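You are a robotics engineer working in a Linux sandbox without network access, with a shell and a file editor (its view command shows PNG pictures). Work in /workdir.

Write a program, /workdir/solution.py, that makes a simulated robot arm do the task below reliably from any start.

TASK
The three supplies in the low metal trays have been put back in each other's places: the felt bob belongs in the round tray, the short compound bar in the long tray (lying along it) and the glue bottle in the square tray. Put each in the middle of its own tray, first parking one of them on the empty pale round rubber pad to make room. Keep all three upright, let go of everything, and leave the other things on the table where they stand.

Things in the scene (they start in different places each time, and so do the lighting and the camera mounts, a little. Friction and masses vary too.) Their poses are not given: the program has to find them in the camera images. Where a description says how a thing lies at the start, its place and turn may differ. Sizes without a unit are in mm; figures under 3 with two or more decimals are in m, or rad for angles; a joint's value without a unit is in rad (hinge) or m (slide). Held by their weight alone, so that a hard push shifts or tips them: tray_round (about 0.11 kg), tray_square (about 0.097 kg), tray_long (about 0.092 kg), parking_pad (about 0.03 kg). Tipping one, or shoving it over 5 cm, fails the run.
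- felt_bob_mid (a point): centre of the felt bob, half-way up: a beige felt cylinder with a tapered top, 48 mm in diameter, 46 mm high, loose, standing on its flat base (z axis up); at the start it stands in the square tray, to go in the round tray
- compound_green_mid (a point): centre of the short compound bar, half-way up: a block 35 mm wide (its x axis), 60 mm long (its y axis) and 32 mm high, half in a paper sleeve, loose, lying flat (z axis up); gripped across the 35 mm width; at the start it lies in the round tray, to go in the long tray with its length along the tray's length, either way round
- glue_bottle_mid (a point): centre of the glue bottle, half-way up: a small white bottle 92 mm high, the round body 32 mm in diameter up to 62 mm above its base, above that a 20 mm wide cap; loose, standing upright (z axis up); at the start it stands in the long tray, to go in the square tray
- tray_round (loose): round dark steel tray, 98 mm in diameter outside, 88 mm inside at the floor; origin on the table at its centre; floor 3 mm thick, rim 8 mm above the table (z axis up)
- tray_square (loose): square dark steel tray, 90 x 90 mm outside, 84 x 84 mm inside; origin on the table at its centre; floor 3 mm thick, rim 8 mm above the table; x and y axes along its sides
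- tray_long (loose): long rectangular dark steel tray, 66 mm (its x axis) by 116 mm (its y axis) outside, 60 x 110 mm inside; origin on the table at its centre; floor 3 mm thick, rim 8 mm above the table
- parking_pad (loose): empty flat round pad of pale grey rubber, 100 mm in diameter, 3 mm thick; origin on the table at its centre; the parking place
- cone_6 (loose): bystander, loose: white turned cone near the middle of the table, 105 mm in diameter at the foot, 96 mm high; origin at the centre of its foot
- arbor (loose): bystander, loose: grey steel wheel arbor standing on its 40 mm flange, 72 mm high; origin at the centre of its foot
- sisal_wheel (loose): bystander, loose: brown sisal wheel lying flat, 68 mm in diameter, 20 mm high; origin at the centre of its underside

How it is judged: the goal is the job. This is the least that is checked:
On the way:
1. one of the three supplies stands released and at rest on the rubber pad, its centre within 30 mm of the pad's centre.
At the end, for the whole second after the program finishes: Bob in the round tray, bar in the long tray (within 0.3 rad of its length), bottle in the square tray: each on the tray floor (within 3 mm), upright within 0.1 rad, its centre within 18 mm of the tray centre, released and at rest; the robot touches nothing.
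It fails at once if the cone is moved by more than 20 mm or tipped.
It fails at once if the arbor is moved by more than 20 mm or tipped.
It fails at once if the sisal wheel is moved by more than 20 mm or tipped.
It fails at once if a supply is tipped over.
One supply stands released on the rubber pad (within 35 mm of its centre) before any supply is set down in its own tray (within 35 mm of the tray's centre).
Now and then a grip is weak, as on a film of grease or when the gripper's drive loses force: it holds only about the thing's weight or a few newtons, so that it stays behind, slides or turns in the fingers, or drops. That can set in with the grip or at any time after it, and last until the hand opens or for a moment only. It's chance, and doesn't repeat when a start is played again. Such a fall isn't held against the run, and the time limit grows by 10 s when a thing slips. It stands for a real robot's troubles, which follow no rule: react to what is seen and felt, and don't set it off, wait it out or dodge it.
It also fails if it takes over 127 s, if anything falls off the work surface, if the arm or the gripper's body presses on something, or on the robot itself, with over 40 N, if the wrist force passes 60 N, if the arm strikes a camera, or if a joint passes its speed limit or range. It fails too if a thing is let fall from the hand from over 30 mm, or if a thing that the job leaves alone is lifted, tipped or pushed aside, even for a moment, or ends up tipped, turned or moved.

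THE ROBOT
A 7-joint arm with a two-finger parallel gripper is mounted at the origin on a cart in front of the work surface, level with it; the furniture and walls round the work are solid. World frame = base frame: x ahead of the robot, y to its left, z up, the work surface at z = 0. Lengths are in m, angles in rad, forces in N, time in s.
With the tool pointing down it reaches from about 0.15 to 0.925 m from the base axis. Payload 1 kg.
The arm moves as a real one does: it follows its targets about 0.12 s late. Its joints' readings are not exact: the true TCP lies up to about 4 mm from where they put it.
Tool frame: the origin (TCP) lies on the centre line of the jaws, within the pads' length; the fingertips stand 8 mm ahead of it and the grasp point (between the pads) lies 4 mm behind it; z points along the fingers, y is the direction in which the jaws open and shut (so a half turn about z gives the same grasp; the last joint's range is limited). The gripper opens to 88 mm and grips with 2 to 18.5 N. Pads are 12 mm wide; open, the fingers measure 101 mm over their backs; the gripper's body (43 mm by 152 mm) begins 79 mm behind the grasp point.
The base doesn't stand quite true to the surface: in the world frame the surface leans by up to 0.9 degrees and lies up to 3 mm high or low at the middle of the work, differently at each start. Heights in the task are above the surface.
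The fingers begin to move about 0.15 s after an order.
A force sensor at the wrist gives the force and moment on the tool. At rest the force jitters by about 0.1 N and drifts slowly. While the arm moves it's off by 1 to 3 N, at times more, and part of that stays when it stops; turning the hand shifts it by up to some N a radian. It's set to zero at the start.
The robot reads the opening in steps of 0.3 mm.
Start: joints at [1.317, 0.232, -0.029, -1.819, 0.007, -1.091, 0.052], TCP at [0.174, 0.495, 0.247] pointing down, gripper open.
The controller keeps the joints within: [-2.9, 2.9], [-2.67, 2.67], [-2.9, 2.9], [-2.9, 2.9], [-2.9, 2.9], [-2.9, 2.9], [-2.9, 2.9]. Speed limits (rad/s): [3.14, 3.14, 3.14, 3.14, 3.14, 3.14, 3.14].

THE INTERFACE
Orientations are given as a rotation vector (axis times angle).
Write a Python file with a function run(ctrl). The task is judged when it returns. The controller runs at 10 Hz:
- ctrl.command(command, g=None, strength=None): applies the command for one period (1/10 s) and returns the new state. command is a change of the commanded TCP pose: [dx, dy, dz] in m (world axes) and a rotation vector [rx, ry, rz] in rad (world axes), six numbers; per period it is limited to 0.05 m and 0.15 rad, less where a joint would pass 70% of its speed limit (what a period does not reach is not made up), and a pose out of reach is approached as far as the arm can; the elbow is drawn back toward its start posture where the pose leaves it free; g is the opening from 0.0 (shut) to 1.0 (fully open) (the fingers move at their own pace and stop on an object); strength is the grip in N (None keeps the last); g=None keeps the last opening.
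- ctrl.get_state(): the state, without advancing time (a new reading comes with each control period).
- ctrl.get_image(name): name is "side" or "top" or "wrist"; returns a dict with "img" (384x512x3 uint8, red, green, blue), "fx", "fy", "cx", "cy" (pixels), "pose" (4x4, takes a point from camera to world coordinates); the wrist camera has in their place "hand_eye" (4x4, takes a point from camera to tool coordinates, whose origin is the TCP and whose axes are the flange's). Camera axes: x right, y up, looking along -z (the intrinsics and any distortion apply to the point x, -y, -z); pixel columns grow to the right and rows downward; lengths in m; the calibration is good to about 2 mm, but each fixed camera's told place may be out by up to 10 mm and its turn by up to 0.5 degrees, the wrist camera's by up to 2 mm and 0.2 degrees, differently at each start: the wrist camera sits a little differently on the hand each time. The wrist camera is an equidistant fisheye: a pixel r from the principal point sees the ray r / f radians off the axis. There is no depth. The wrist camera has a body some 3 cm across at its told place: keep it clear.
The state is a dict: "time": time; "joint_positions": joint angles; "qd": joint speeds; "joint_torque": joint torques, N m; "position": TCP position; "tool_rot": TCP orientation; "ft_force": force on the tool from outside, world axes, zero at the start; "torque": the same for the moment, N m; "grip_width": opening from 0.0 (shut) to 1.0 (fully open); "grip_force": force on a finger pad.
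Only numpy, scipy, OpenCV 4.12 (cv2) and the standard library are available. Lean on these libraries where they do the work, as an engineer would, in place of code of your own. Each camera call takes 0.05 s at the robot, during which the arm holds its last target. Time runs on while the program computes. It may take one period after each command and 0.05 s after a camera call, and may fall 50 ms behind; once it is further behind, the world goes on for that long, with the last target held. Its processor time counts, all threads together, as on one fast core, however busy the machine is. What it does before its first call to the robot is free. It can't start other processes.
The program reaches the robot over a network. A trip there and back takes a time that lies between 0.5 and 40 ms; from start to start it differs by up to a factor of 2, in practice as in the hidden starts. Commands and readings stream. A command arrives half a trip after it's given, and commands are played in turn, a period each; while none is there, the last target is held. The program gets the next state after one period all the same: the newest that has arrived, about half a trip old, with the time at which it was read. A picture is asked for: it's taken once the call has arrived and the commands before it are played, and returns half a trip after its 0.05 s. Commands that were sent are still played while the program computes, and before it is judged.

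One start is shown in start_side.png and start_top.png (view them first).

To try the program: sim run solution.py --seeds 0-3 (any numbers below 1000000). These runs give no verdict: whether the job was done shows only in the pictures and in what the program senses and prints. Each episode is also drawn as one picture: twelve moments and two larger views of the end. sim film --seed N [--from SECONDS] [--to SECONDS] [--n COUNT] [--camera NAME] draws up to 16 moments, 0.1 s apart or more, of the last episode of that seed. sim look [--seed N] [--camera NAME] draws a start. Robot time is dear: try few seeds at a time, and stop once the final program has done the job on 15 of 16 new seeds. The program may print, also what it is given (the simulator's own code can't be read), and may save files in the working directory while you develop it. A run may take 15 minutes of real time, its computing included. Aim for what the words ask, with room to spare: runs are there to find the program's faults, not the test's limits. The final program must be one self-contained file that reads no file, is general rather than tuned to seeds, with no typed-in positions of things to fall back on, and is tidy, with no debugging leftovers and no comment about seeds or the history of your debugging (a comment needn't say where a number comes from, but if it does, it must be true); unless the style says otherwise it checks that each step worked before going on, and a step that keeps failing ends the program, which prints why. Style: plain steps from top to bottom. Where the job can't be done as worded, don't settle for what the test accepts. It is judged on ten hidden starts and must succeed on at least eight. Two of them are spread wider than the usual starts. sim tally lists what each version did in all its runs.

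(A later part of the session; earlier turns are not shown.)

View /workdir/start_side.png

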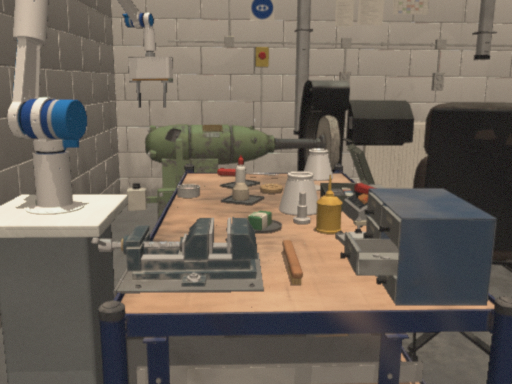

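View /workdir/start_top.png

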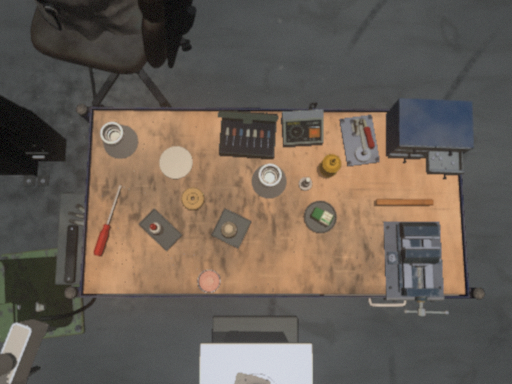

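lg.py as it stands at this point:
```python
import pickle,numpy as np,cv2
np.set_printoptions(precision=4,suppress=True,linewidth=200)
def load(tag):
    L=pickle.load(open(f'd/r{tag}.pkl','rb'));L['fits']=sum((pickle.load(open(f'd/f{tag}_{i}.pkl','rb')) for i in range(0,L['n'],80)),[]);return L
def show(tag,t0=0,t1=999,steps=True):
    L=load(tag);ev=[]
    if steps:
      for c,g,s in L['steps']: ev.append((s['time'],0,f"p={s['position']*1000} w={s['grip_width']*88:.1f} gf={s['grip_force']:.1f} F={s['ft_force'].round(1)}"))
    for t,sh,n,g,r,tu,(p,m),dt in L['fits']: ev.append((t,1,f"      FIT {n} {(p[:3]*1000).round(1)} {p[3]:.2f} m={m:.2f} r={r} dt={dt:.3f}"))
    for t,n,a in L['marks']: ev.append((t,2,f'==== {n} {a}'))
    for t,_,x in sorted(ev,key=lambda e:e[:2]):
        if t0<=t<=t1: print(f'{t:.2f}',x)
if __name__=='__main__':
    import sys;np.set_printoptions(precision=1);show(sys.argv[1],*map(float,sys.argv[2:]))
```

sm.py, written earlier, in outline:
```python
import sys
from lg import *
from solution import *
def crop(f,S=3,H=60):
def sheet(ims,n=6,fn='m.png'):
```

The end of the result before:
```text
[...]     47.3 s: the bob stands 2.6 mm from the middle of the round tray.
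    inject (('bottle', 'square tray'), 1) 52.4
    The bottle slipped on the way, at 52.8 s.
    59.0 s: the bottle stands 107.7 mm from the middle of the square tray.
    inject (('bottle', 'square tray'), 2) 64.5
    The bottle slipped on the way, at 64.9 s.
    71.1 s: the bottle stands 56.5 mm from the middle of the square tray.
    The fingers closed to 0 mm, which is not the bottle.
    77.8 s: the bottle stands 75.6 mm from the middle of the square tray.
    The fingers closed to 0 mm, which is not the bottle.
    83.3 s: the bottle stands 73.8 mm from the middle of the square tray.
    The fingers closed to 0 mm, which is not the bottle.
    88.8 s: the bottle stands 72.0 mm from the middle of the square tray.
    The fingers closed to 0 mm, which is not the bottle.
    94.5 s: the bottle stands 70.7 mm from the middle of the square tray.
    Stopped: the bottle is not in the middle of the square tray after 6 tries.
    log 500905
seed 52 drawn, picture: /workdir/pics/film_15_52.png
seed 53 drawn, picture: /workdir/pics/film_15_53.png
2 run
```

```bash
cd /workdir; python3 lg.py 500905 64 72; sim film --seed 53 --from 64.3 --to 77 --n 16 --camera wrist; python3 - <<'E'
from sm import *
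L=load('500905')
sheet([crop(f) for f in L['fits'] if 64.3<f[0]<80][:30])
E
```

View /workdir/m.png

```text
64.03 p=[615.7 184.5  48.4] w=31.6 gf=9.9 F=[ 0.4 -1.1  0.2]
64.03       FIT bottle [  2.4   1.7 -28. ] 1.57 m=1.00 r=0.014 dt=0.010
64.17 p=[622.2 193.2  48.2] w=31.6 gf=9.9 F=[ 0.1 -0.2  0.5]
64.17       FIT bottle [  2.4   1.7 -28. ] 1.57 m=1.00 r=0.014 dt=0.013
64.33 p=[629.3 201.2  48. ] w=31.6 gf=9.9 F=[ 0.5 -0.  -0.6]
64.33       FIT bottle [  2.4   1.7 -28. ] 1.57 m=1.00 r=0.014 dt=0.011
64.47 p=[637.5 208.2  47.9] w=31.6 gf=9.9 F=[ 0.6 -0.1 -0.1]
64.47       FIT bottle [  2.5   1.7 -28. ] 1.57 m=1.00 r=0.014 dt=0.015
64.63 p=[646.5 214.3  47.7] w=31.6 gf=9.9 F=[ 0.4 -0.1  0. ]
64.63       FIT bottle [  2.4   1.7 -28. ] 1.57 m=0.99 r=0.014 dt=0.016
64.78 p=[655.7 220.   47.7] w=33.3 gf=0.0 F=[ 0.1 -0.1  0.1]
64.78       FIT bottle [ 14.5   0.8 -28. ] 1.57 m=0.46 r=0.014 dt=0.015
64.93 p=[662.7 225.   47.5] w=33.6 gf=0.0 F=[0.6 0.2 0.2]
65.03 p=[657.5 223.3  46.8] w=33.6 gf=0.0 F=[0.2 0.2 0.5]
65.13 p=[655.3 222.   47.2] w=33.6 gf=0.0 F=[ 0.7 -0.1  0.1]
65.23 p=[655.7 221.   47.8] w=33.6 gf=0.0 F=[ 0.6 -0.   0. ]
65.33 p=[655.9 220.3  47.9] w=33.6 gf=0.0 F=[0.7 0.1 0.1]
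65.33       FIT bottle [ 13.8   8.4 -28. ] 1.57 m=0.00 r=0.014 dt=0.012
65.48 p=[656.1 219.6  48.3] w=33.6 gf=0.0 F=[0.4 0.2 0. ]
65.48       FIT bottle [ 14.    8.2 -28. ] 1.57 m=0.00 r=0.014 dt=0.015
65.63 p=[655.4 219.1  50.6] w=33.6 gf=0.0 F=[0.6 0.2 0. ]
65.63       FIT bottle [ 15.1   8.1 -28. ] 1.57 m=0.00 r=0.014 dt=0.015
65.78 p=[655.1 219.4  55.2] w=33.6 gf=0.0 F=[ 0.4 -0.1  0.2]
65.78       FIT bottle [  1.   -5.6 -28. ] 1.57 m=0.00 r=0.014 dt=0.016
65.93 p=[655.7 219.8  58.8] w=33.6 gf=0.0 F=[0.3 0.4 0.2]
65.93 ==== set_down ['bottle']
66.03 p=[656.4 219.9  58.7] w=33.6 gf=0.0 F=[1.  0.4 0.1]
66.13 p=[656.2 219.8  57.7] w=33.6 gf=0.0 F=[0.5 0.2 0.2]
66.23 p=[655.8 219.7  56.8] w=33.6 gf=0.0 F=[0.8 0.5 0.1]
66.33 p=[655.5 219.6  56.3] w=33.6 gf=0.0 F=[0.6 0.4 0.3]
66.43 p=[655.4 219.5  55.9] w=33.6 gf=0.0 F=[ 0.6 -0.   0.1]
66.53 p=[655.3 219.5  55.5] w=33.6 gf=0.0 F=[0.5 0.1 0. ]
66.63 p=[655.3 219.5  54.8] w=33.6 gf=0.0 F=[0.9 0.1 0.3]
66.73 p=[655.3 219.5  53.9] w=33.6 gf=0.0 F=[ 0.9 -0.2  0.1]
66.83 p=[655.2 219.4  52.7] w=33.6 gf=0.0 F=[0.8 0.2 0.4]
66.93 p=[655.2 219.4  51.5] w=33.6 gf=0.0 F=[0.6 0.1 0.6]
67.03 p=[655.2 219.4  50.3] w=33.6 gf=0.0 F=[0.7 0.1 0.4]
67.13 p=[655.2 219.4  49.1] w=33.6 gf=0.0 F=[ 0.5  0.3 -0.1]
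67.23 p=[655.2 219.4  47.9] w=33.6 gf=0.0 F=[0.5 0.1 0.1]
67.33 p=[655.2 219.4  46.7] w=33.6 gf=0.0 F=[0.7 0.1 0.6]
67.43 p=[655.2 219.4  45.5] w=33.6 gf=0.0 F=[0.6 0.2 0.2]
67.53 p=[655.2 219.4  44.3] w=33.6 gf=0.0 F=[0.8 0.1 0.2]
67.63 p=[655.2 219.4  43.1] w=33.6 gf=0.0 F=[0.5 0.2 0. ]
67.73 p=[655.2 219.4  41.9] w=33.6 gf=0.0 F=[0.5 0.  0.4]
67.83 p=[655.2 219.4  40.7] w=33.6 gf=0.0 F=[ 1.1  0.1 -0. ]
67.93 p=[655.2 219.4  39.5] w=33.6 gf=0.0 F=[0.7 0.  0.2]
68.03 p=[655.2 219.4  38.3] w=33.6 gf=0.0 F=[0.5 0.  0.1]
68.13 p=[655.2 219.4  37.2] w=33.6 gf=0.0 F=[ 0.5 -0.   0.2]
68.23 p=[655.2 219.4  36. ] w=33.6 gf=0.0 F=[0.8 0.1 0.2]
68.33 p=[655.2 219.4  34.8] w=33.6 gf=0.0 F=[0.6 0.3 0.2]
68.43 p=[655.2 219.4  33.5] w=33.6 gf=0.0 F=[0.6 0.1 0.1]
68.53 p=[655.2 219.4  32.3] w=33.6 gf=0.0 F=[0.8 0.4 0.1]
68.63 p=[655.2 219.4  31.1] w=33.6 gf=0.0 F=[ 0.8  0.3 -0. ]
68.73 p=[655.2 219.4  30. ] w=33.6 gf=0.0 F=[ 0.9  0.1 -0.1]
68.83 p=[655.2 219.4  28.7] w=33.6 gf=0.0 F=[1.1 0.2 0.2]
68.93 p=[655.2 219.4  27.5] w=33.6 gf=0.0 F=[0.6 0.3 0.3]
69.03 p=[655.2 219.4  26.4] w=33.6 gf=0.0 F=[0.6 0.4 0.1]
69.13 p=[655.2 219.4  25.3] w=33.6 gf=0.0 F=[0.5 0.5 0. ]
69.13 ==== let_go ['bottle']
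69.23 p=[655.1 219.4  24.7] w=33.6 gf=0.0 F=[0.6 0.4 0.1]
69.33 p=[655.2 219.4  24.6] w=37.6 gf=0.0 F=[0.6 0.3 0.3]
69.43 p=[655.2 219.4  24.6] w=52.9 gf=0.0 F=[0.6 0.2 0.2]
69.53 p=[655.2 219.4  24.6] w=57.5 gf=0.0 F=[0.8 0.2 0.2]
69.63 p=[655.2 219.4  24.6] w=57.9 gf=0.0 F=[0.6 0.2 0.2]
69.63 ==== is_placed ['bottle', 'square tray']
69.73 p=[655.  219.4  24.6] w=57.9 gf=0.0 F=[ 0.7  0.2 -0.1]
69.83 p=[653.6 218.9  27.2] w=57.9 gf=0.0 F=[ 1.   0.6 -0.8]
69.93 p=[653.4 218.8  36.8] w=57.9 gf=0.0 F=[ 1.9  0.1 -0.9]
70.03 p=[654.3 219.   52.4] w=57.9 gf=0.0 F=[ 0.8 -0.1 -1.1]
70.13 p=[655.  219.1  71.9] w=57.9 gf=0.0 F=[ 1.  -0.3 -0.3]
70.23 p=[655.3 219.1  92.2] w=57.9 gf=0.0 F=[0.8 0.5 0.5]
70.33 p=[655.4 219.  112.3] w=57.9 gf=0.0 F=[ 1.   0.  -0.1]
70.43 p=[655.5 218.9 131.7] w=57.9 gf=0.0 F=[ 0.6 -0.  -0.7]
70.53 p=[655.6 219.2 147.8] w=57.9 gf=0.0 F=[ 0.9  0.4 -0.4]
70.63 p=[655.5 219.6 158.9] w=57.9 gf=0.0 F=[0.7 0.6 0.8]
70.73 p=[655.4 219.6 164.2] w=57.9 gf=0.0 F=[0.9 0.2 0.6]
70.83 p=[655.1 219.4 164.9] w=57.9 gf=0.0 F=[0.8 0.  0. ]
70.93 p=[654.9 219.3 164.9] w=57.9 gf=0.0 F=[0.7 0.1 0.1]
70.93       FIT bottle [671.6 206.3   1.2] 1.96 m=0.00 r=0.03 dt=0.015
70.93       FIT bottle [724.2 269.4   1.2] 1.96 m=0.74 r=0.12 dt=0.044
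70.93       FIT square tray [684.1 229.5  -1.8] 0.20 m=0.89 r=0.03 dt=0.015
70.93 ==== grasp ['bottle']
71.18 p=[655.1 219.3 165.1] w=57.9 gf=0.0 F=[ 0.7  0.  -0.1]
71.28 p=[655.8 219.9 165.9] w=57.9 gf=0.0 F=[ 0.5 -0.5  0.3]
71.38 p=[661.4 223.7 167.3] w=57.9 gf=0.0 F=[-0.   0.1 -0.1]
71.48 p=[672.5 231.7 167.2] w=57.9 gf=0.0 F=[ 0.1 -0.1 -1.2]
71.58 p=[688.4 243.4 167.1] w=57.9 gf=0.0 F=[ 0.3 -0.4  0.2]
71.68 p=[705.1 255.7 166.7] w=57.9 gf=0.0 F=[1.4 1.  0.4]
71.78 p=[717.4 265.  166.1] w=57.9 gf=0.0 F=[1.2 0.9 0.6]
71.88 p=[723.1 268.8 165.6] w=57.9 gf=0.0 F=[0.5 0.3 0. ]
71.98 p=[724.1 269.  165.5] w=57.9 gf=0.0 F=[0.4 0.1 0.1]
picture: /workdir/pics/part_1_53.png
```

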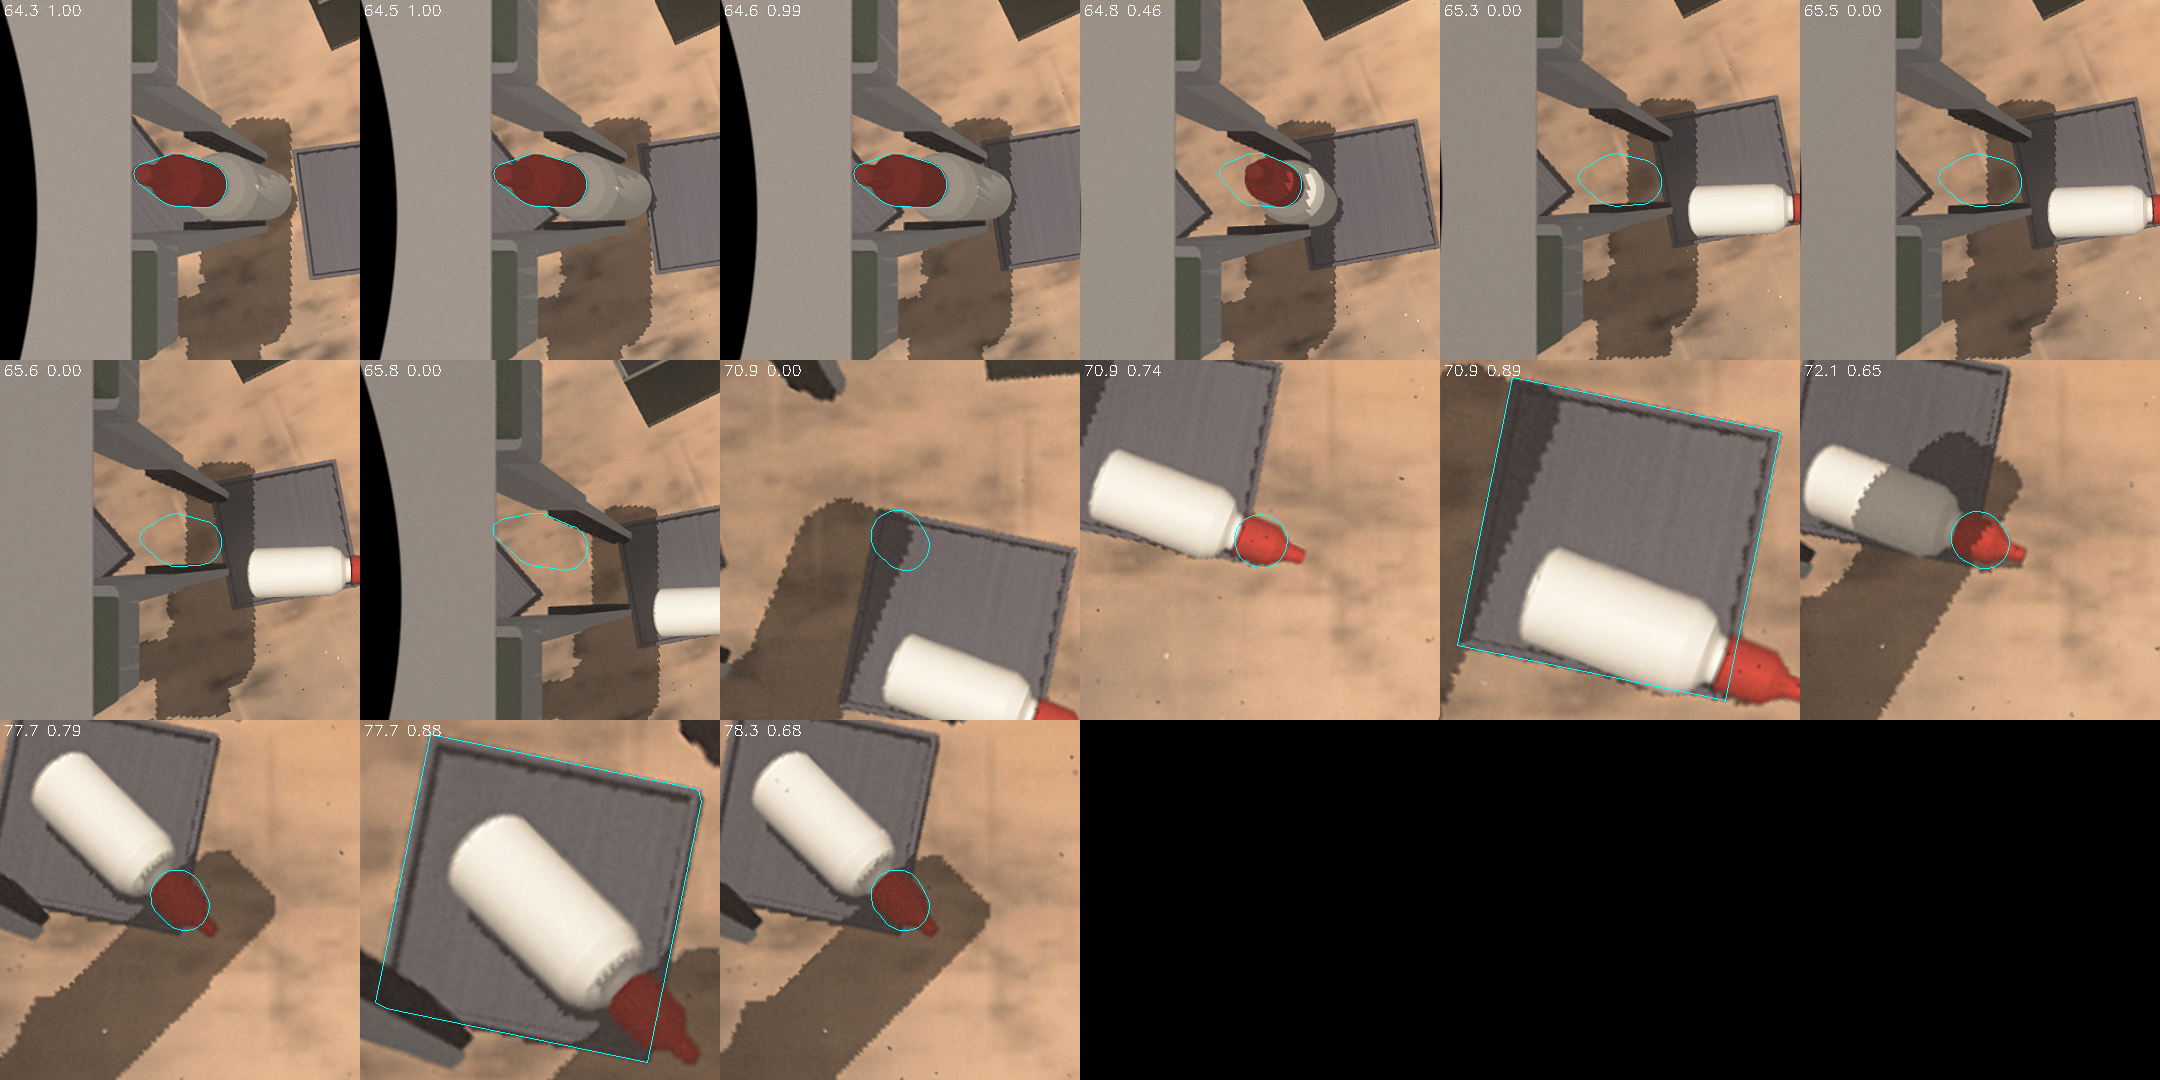

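```bash
cd /workdir; python3 lg.py 135115 20 23; python3 lg.py 135115 88 95; python3 - <<'E'
from sm import *
for t in ('166217','135115','705743'): summary(t)
L=load('135115')
sheet([crop(f) for f in L['fits'] if 14.2<f[0]<25][:24]+[crop(f) for f in L['fits'] if 88.2<f[0]<97][::2][:18])
E
```

View /workdir/m.png

```text
20.09 p=[ 437.8 -158.8   26.7] w=60.9 gf=0.0 F=[-0.1  0.5 -0.1]
20.19 p=[ 437.8 -158.8   22.3] w=60.9 gf=0.0 F=[-0.1  0.8 -0.1]
20.29 p=[ 437.8 -158.8   19.5] w=60.9 gf=0.0 F=[ 0.1  0.1 -0.4]
20.39 p=[ 437.9 -158.8   18.6] w=60.9 gf=0.0 F=[-0.   0.2 -0.2]
20.49 p=[ 438.  -158.8   18.6] w=60.9 gf=0.0 F=[-0.2  0.3  0.1]
20.59 p=[ 438.  -158.8   18.6] w=60.9 gf=0.0 F=[-0.1  0.2  0. ]
20.69 p=[ 438.  -158.8   18.6] w=56.9 gf=0.0 F=[-0.2  0.3 -0. ]
20.79 p=[ 438.  -158.8   18.6] w=40.9 gf=0.0 F=[-0.3  0.1 -0. ]
20.89 p=[ 438.  -158.7   18.6] w=34.3 gf=17.7 F=[-0.2 -0.1  1. ]
20.99 p=[ 438.  -158.7   18.6] w=34.3 gf=17.7 F=[-0.3  0.1  1. ]
20.99       FIT bar [  1.2   1.9 -19. ] 1.57 m=0.86 r=0.014 dt=0.012
20.99 ==== carry ['bar', 'pad']
21.15 p=[ 437.9 -158.7   18.5] w=33.9 gf=7.0 F=[0.3 0.  0.1]
21.15       FIT bar [  1.4   1.7 -19. ] 1.64 m=0.72 r=0.014 dt=0.015
21.30 p=[ 436.7 -158.    19.9] w=33.9 gf=7.0 F=[ 0.2  0.2 -0.8]
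21.30       FIT bar [  3.    1.8 -19. ] 1.64 m=0.68 r=0.014 dt=0.015
21.45 p=[ 436.7 -158.4   25.5] w=33.9 gf=7.0 F=[-0.2  0.2 -0.9]
21.45       FIT bar [  1.5   2.  -19. ] 1.62 m=0.64 r=0.014 dt=0.017
21.60 p=[ 437.4 -158.8   32.2] w=33.9 gf=7.0 F=[-0.3 -0.  -0.6]
21.60       FIT bar [  2.3   2.8 -19. ] 1.55 m=0.54 r=0.014 dt=0.015
21.75 p=[ 438.  -158.7   36.3] w=32.6 gf=7.2 F=[-0.2  0.2  1.5]
21.75       FIT bar [  3.1   2.9 -19. ] 1.55 m=0.54 r=0.014 dt=0.013
21.91 p=[ 437.3 -156.8   38. ] w=2.0 gf=2.6 F=[0.5 0.2 4.9]
22.01 p=[ 434.1 -154.3   38. ] w=0.3 gf=1.9 F=[-0.3  0.5  3.5]
22.11 p=[ 435.2 -154.8   38.2] w=0.3 gf=0.0 F=[-0.1  0.4  0. ]
22.21 p=[ 436.8 -155.9   38.3] w=0.3 gf=0.0 F=[ 0.   0.3 -0. ]
22.31 p=[ 437.  -156.2   38.2] w=0.3 gf=0.2 F=[-0.1  0.4  0.3]
22.31 ==== set_down ['bar']
22.41 p=[ 437.  -156.4   38.2] w=0.3 gf=0.3 F=[-0.2  0.8  0.7]
22.41 ==== let_go ['bar']
22.51 p=[ 436.8 -156.6   38.3] w=0.3 gf=0.0 F=[ 0.2  0.1 -0.3]
22.61 p=[ 436.3 -156.4   41.9] w=0.3 gf=0.0 F=[ 0.2  0.2 -0.5]
22.71 p=[ 436.6 -156.6   51.6] w=0.3 gf=0.0 F=[ 0.1 -0.  -0.3]
22.81 p=[ 436.8 -157.1   66.4] w=0.3 gf=0.0 F=[-0.7  0.7 -0.1]
22.91 p=[ 437.1 -157.3   85.1] w=0.3 gf=0.0 F=[-1.1  0.6 -0.1]
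88.08 p=[507.4 268.5  34.6] w=34.3 gf=17.7 F=[-0.1  0.2 -1.3]
88.08       FIT bar [ -0.8   0.1 -19. ] 1.58 m=0.81 r=0.014 dt=0.016
88.23 p=[503.4 273.2  34.6] w=34.3 gf=17.7 F=[ 0.7  0.5 -1.9]
88.23       FIT bar [ -0.7   0.1 -19. ] 1.58 m=0.79 r=0.014 dt=0.014
88.38 p=[495.2 280.9  34.2] w=34.3 gf=17.7 F=[ 0.4 -0.  -1.5]
88.38       FIT bar [  0.3   0.2 -19. ] 1.59 m=0.79 r=0.014 dt=0.014
88.54 p=[485.4 292.2  34.3] w=35.9 gf=0.0 F=[ 1.1 -0.3 -0.1]
88.54       FIT bar [  3.1   3.5 -19. ] 1.57 m=0.56 r=0.014 dt=0.014
88.69 p=[478.2 300.6  34.3] w=36.2 gf=0.1 F=[-0.3  0.5  0.1]
88.79 p=[481.4 296.5  34.6] w=33.9 gf=17.4 F=[ 0.1 -0.1 -1.5]
88.89 p=[483.8 293.9  34.7] w=33.6 gf=17.3 F=[-0.1  0.2 -1.6]
88.99 p=[484.7 293.   34.5] w=33.6 gf=17.3 F=[-0.3  0.  -0.9]
89.09 p=[485.5 292.2  34.6] w=33.6 gf=17.3 F=[-0.5  0.3 -0.8]
89.19 p=[485.9 291.8  34.6] w=33.6 gf=17.3 F=[-0.1  0.5 -0.3]
89.19       FIT bar [ -0.7   3.2 -19. ] 1.59 m=0.42 r=0.014 dt=0.019
89.34 p=[485.8 291.8  34.6] w=33.6 gf=17.4 F=[ 0.4  0.1 -1.7]
89.34       FIT bar [ -0.9   3.4 -19. ] 1.58 m=0.43 r=0.014 dt=0.019
89.49 p=[484.9 291.5  35.6] w=33.6 gf=17.3 F=[ 0.1  0.3 -2. ]
89.49       FIT bar [ -0.1   3.4 -19. ] 1.58 m=0.44 r=0.014 dt=0.016
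89.64 p=[485.3 292.   41.1] w=33.6 gf=17.3 F=[ 0.1  0.3 -1.6]
89.64       FIT bar [ -0.6   3.3 -19. ] 1.58 m=0.46 r=0.014 dt=0.015
89.79 p=[485.5 292.5  45.3] w=33.6 gf=17.3 F=[ 0.2  0.4 -1.9]
89.79       FIT bar [ -0.3   3.5 -19. ] 1.58 m=0.44 r=0.014 dt=0.012
89.95 p=[484.4 294.3  46.2] w=33.6 gf=17.3 F=[ 0.1  0.  -1.9]
89.95       FIT bar [ -0.2   3.5 -19. ] 1.58 m=0.42 r=0.014 dt=0.018
90.10 p=[481.1 296.5  46.1] w=33.6 gf=17.3 F=[ 0.3 -0.3 -1.9]
90.10       FIT bar [ -0.2   3.4 -19. ] 1.58 m=0.43 r=0.014 dt=0.020
90.25 p=[477.5 299.7  45.9] w=33.6 gf=17.3 F=[ 0.3  0.  -2.1]
90.25       FIT bar [ -0.6   3.4 -19. ] 1.58 m=0.46 r=0.014 dt=0.012
90.40 p=[472.5 306.2  45.7] w=33.6 gf=17.3 F=[-0.2 -0.  -2. ]
90.40       FIT bar [ -0.3   3.5 -19. ] 1.57 m=0.42 r=0.014 dt=0.016
90.55 p=[467.6 313.1  45.5] w=33.6 gf=17.3 F=[ 0.  -0.  -1.5]
90.55       FIT bar [ -0.1   3.5 -19. ] 1.57 m=0.40 r=0.014 dt=0.017
90.71 p=[463.1 319.8  45.4] w=33.6 gf=17.3 F=[ 0.1 -0.  -1.8]
90.71       FIT bar [ -0.3   3.6 -19. ] 1.57 m=0.42 r=0.014 dt=0.012
90.86 p=[458.9 326.2  45.4] w=33.6 gf=17.3 F=[-0.2 -0.1 -2.1]
90.86       FIT bar [ -0.3   3.5 -19. ] 1.57 m=0.42 r=0.014 dt=0.015
91.01 p=[454.5 332.7  45.3] w=33.6 gf=17.3 F=[ 0.2 -0.2 -2.1]
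91.01       FIT bar [  0.    3.3 -19. ] 1.59 m=0.43 r=0.014 dt=0.012
91.16 p=[449.4 338.6  44.9] w=33.6 gf=17.3 F=[ 0.2 -0.1 -1.8]
91.16       FIT bar [ -0.2   3.4 -19. ] 1.58 m=0.40 r=0.014 dt=0.017
91.31 p=[443.3 343.5  44.8] w=33.6 gf=17.3 F=[ 0.4  0.4 -1.6]
91.31       FIT bar [ -0.6   3.5 -19. ] 1.58 m=0.40 r=0.014 dt=0.017
91.46 p=[436.5 346.9  44.7] w=33.6 gf=17.3 F=[ 0.7  0.2 -1.6]
91.46       FIT bar [  0.    3.6 -19. ] 1.58 m=0.43 r=0.014 dt=0.014
91.62 p=[428.8 349.1  44.7] w=33.6 gf=17.3 F=[ 0.  -0.3 -2. ]
91.62       FIT bar [ -0.1   3.5 -19. ] 1.59 m=0.40 r=0.014 dt=0.016
91.77 p=[421.3 350.4  44.7] w=33.6 gf=17.3 F=[ 0.3  0.3 -1.6]
91.77       FIT bar [ -0.1   3.4 -19. ] 1.59 m=0.43 r=0.014 dt=0.011
91.92 p=[413.6 351.6  44.5] w=33.6 gf=17.3 F=[ 0.1  0.4 -2.1]
91.92       FIT bar [  0.1   3.5 -19. ] 1.59 m=0.42 r=0.014 dt=0.016
92.07 p=[405.9 352.9  44.4] w=33.6 gf=17.3 F=[ 0.2  0.1 -1.2]
92.07       FIT bar [ -0.1   3.6 -19. ] 1.58 m=0.35 r=0.014 dt=0.012
92.22 p=[398.2 354.2  44.4] w=33.6 gf=17.3 F=[ 0.2 -0.1 -2. ]
92.22       FIT bar [  0.5   2.3 -19. ] 1.64 m=0.38 r=0.014 dt=0.019
92.38 p=[390.6 355.2  44.2] w=33.6 gf=17.3 F=[-0.2 -0.4 -1.6]
92.38       FIT bar [  0.5   1.4 -19. ] 1.68 m=0.54 r=0.014 dt=0.019
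92.53 p=[384.1 355.7  44.2] w=33.6 gf=17.3 F=[ 0.2 -0.1 -1.6]
92.53       FIT bar [  0.6   1.3 -19. ] 1.69 m=0.54 r=0.014 dt=0.016
92.67 p=[378.8 355.8  44.1] w=33.6 gf=17.3 F=[-0.2  0.2 -1.7]
92.67       FIT bar [  0.6   1.1 -19. ] 1.70 m=0.61 r=0.014 dt=0.016
92.67 ==== set_down ['bar']
92.83 p=[375.8 355.8  44. ] w=33.6 gf=17.3 F=[-0.2  0.1 -1.9]
92.92 p=[375.9 355.3  44.1] w=33.6 gf=17.3 F=[ 0.3 -0.  -1.6]
93.03 p=[376.  354.9  44.1] w=33.6 gf=17.3 F=[ 0.2 -0.  -1.8]
93.12 p=[376.1 354.7  44.2] w=33.6 gf=17.3 F=[ 0.  -0.1 -1.7]
93.22 p=[376.  354.6  43.8] w=33.6 gf=17.3 F=[ 0.3  0.1 -1.8]
93.33 p=[375.9 354.4  42.6] w=33.6 gf=17.3 F=[ 0.2 -0.  -1.6]
93.42 p=[376.  354.5  41.3] w=33.6 gf=17.3 F=[ 0.3  0.1 -1.8]
93.53 p=[376.1 354.6  40. ] w=33.6 gf=17.3 F=[ 0.3  0.1 -1.8]
93.62 p=[376.2 354.7  38.8] w=33.6 gf=17.3 F=[ 0.1  0.2 -1.7]
93.72 p=[376.2 354.8  37.6] w=33.6 gf=17.3 F=[-0.1  0.4 -2. ]
93.83 p=[376.3 354.8  36.4] w=33.6 gf=17.3 F=[-0.4 -0.1 -1.5]
93.92 p=[376.3 354.8  35.2] w=33.6 gf=17.3 F=[ 0.1 -0.  -1.7]
94.03 p=[376.4 354.9  34. ] w=33.6 gf=17.3 F=[-0.1 -0.1 -1.6]
94.12 p=[376.5 355.   33.2] w=33.6 gf=17.3 F=[-1.5 -0.6  5. ]
94.22 p=[377.  355.3  33.1] w=33.6 gf=17.3 F=[-1.1 -0.4  4. ]
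94.22 ==== let_go ['bar']
94.33 p=[377.  355.3  33.2] w=33.6 gf=17.3 F=[-0.2 -0.2  1.4]
94.42 p=[376.9 355.3  33.2] w=37.6 gf=0.0 F=[ 0.1  0.3 -0.2]
94.53 p=[376.6 355.2  33. ] w=53.9 gf=0.0 F=[ 0.   0.3 -0. ]
94.62 p=[376.6 355.1  33. ] w=60.2 gf=0.0 F=[0.1 0.  0. ]
94.72 p=[376.6 355.1  33.1] w=60.9 gf=0.0 F=[ 0.1  0.3 -0.1]
94.83 p=[376.6 355.1  33.1] w=60.9 gf=0.0 F=[-0.  -0.1  0. ]
94.83 ==== is_placed ['bar', 'long tray']
94.92 p=[376.3 354.8  33.3] w=60.9 gf=0.0 F=[ 0.1 -0.  -0. ]
# 166217 plane -0.001 [-0.0013  0.0054]
 14.0 ['bar', 'pad'] dur 2.5 ref [0.8 0.3] maxshift 3.5 m 0.56-0.89 w 0.3-37.2 gf 0.0 | land 19.5 Fmax -0.2
 22.2 ['bar', 'pad'] dur 5.9 ref [2.8 0.4] maxshift 0.3 m 0.69-0.78 w 34.3-34.3 gf 17.7 | land 2.5 Fmax 4.0
 37.4 ['bob', 'round tray'] dur 2.7 ref [ 0.7 -0.9] maxshift 4.7 m 0.56-1.00 w 36.2-49.9 gf 0.0 | land 18.0 Fmax 6.9
 46.5 ['bob', 'round tray'] dur 2.3 ref [ 0.3 -0.1] maxshift 0.9 m 0.76-0.96 w 44.2-44.2 gf 8.0 | land 2.9 Fmax 9.1
 58.0 ['bottle', 'square tray'] dur 2.7 ref [ 1.6 -1.6] maxshift 15.1 m 0.50-1.00 w 31.3-33.6 gf 0.1 | land 19.0 Fmax 4.0
 66.6 ['bottle', 'square tray'] dur 4.2 ref [ 2.4 -0.8] maxshift 1.2 m 0.93-1.00 w 31.3-31.6 gf 6.6 | land -3.7 Fmax 10.2
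 80.5 ['bar', 'long tray'] dur 1.8 ref [ 0.5 -0.9] maxshift 4.8 m 0.36-0.75 w 2.3-36.2 gf 0.0 | land 19.5 Fmax 0.1
 87.8 ['bar', 'long tray'] dur 3.5 ref [ 0.8 -1.1] maxshift 1.1 m 0.65-0.81 w 34.3-34.3 gf 17.6 | land 2.2 Fmax 11.9
{'round tray': 1.0, 'square tray': 1.0, 'long tray': 1.0, 'pad': 0.83, 'bob': 0.96, 'bar': 0.71, 'bottle': 1.0} {'round tray': 0.0, 'long tray': -0.2, 'square tray': -0.6, 'pad': -0.4}
# 135115 plane -0.0051 [ 0.012  -0.0073]
 12.8 ['bar', 'pad'] dur 2.4 ref [-0.1  1.6] maxshift 4.7 m 0.60-0.90 w 2.7-37.2 gf 0.0 | land 19.5 Fmax 5.0
 21.0 ['bar', 'pad'] dur 1.3 ref [1.2 1.9] maxshift 2.2 m 0.54-0.86 w 0.3-33.9 gf 0.0 | land 19.7 Fmax 0.7
 27.9 ['bar', 'pad'] dur 6.1 ref [1.2 1.9] maxshift 1.9 m 0.69-0.88 w 33.9-34.3 gf 17.7 | land 4.6 Fmax 4.0
 43.2 ['bob', 'round tray'] dur 2.7 ref [-0.5  0.6] maxshift 6.7 m 0.51-1.00 w 40.6-50.2 gf 0.0 | land 17.9 Fmax 6.7
 52.1 ['bob', 'round tray'] dur 3.0 ref [-0.6  0.9] maxshift 0.2 m 0.90-0.97 w 44.6-44.6 gf 7.9 | land 2.8 Fmax 9.3
 64.7 ['bottle', 'square tray'] dur 2.8 ref [1.9 1.3] maxshift 11.1 m 0.49-1.00 w 31.3-33.6 gf 0.0 | land 18.3 Fmax 4.9
 73.5 ['bottle', 'square tray'] dur 4.5 ref [2.4 1.8] maxshift 0.2 m 1.00-1.00 w 31.6-31.6 gf 10.0 | land 2.8 Fmax 12.4
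 87.2 ['bar', 'long tray'] dur 5.5 ref [-1.   0.1] maxshift 5.4 m 0.35-0.81 w 33.6-36.2 gf 0.0 | land 19.1 Fmax 5.0
100.3 ['bar', 'long tray'] dur 1.4 ref [-0.9 -0.4] maxshift 0.5 m 0.68-0.82 w 34.6-34.6 gf 17.5 | land -0.1 Fmax 6.7
{'round tray': 1.0, 'square tray': 1.0, 'long tray': 0.99, 'pad': 1.0, 'bob': 0.99, 'bar': 0.78, 'bottle': 1.0} {'round tray': 0.4, 'long tray': -0.8, 'square tray': -0.4, 'pad': 0.9}
# 705743 plane -0.0022 [0.0009 0.0019]
 14.8 ['bar', 'pad'] dur 5.3 ref [0.8 1.3] maxshift 0.4 m 0.81-0.92 w 34.3-34.3 gf 17.7 | land -0.6 Fmax 9.6
 30.6 ['bob', 'round tray'] dur 2.7 ref [0.1 0.3] maxshift 12.6 m 0.40-1.00 w 36.6-48.9 gf 0.0 | land 17.8 Fmax 9.6
 40.6 ['bob', 'round tray'] dur 6.5 ref [0.3 0. ] maxshift 0.8 m 0.78-0.96 w 44.2-44.2 gf 7.9 | land 3.7 Fmax 4.3
 55.0 ['bottle', 'square tray'] dur 3.3 ref [ 1.9 -0.2] maxshift 6.6 m 0.53-1.00 w 31.3-32.9 gf 0.0 | land 6.5 Fmax 9.1
 66.7 ['bottle', 'square tray'] dur 2.6 ref [2.5 0.3] maxshift 12.6 m 0.44-1.00 w 31.6-33.6 gf 0.0 | land -4.1 Fmax 0.5
 77.3 ['bottle', 'square tray'] dur 5.9 ref [2.8 0.3] maxshift 2.1 m 0.92-1.00 w 31.3-31.6 gf 1.6 | land 3.3 Fmax 14.3
 92.9 ['bar', 'long tray'] dur 4.1 ref [ 0.4 -0.3] maxshift 1.0 m 0.75-0.82 w 34.6-34.6 gf 17.5 | land 0.2 Fmax 5.7
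{'round tray': 1.0, 'square tray': 1.0, 'long tray': 0.99, 'pad': 1.0, 'bob': 0.9, 'bar': 0.81, 'bottle': 1.0} {'round tray': 0.3, 'long tray': -0.6, 'square tray': -1.1, 'pad': 1.4}
```

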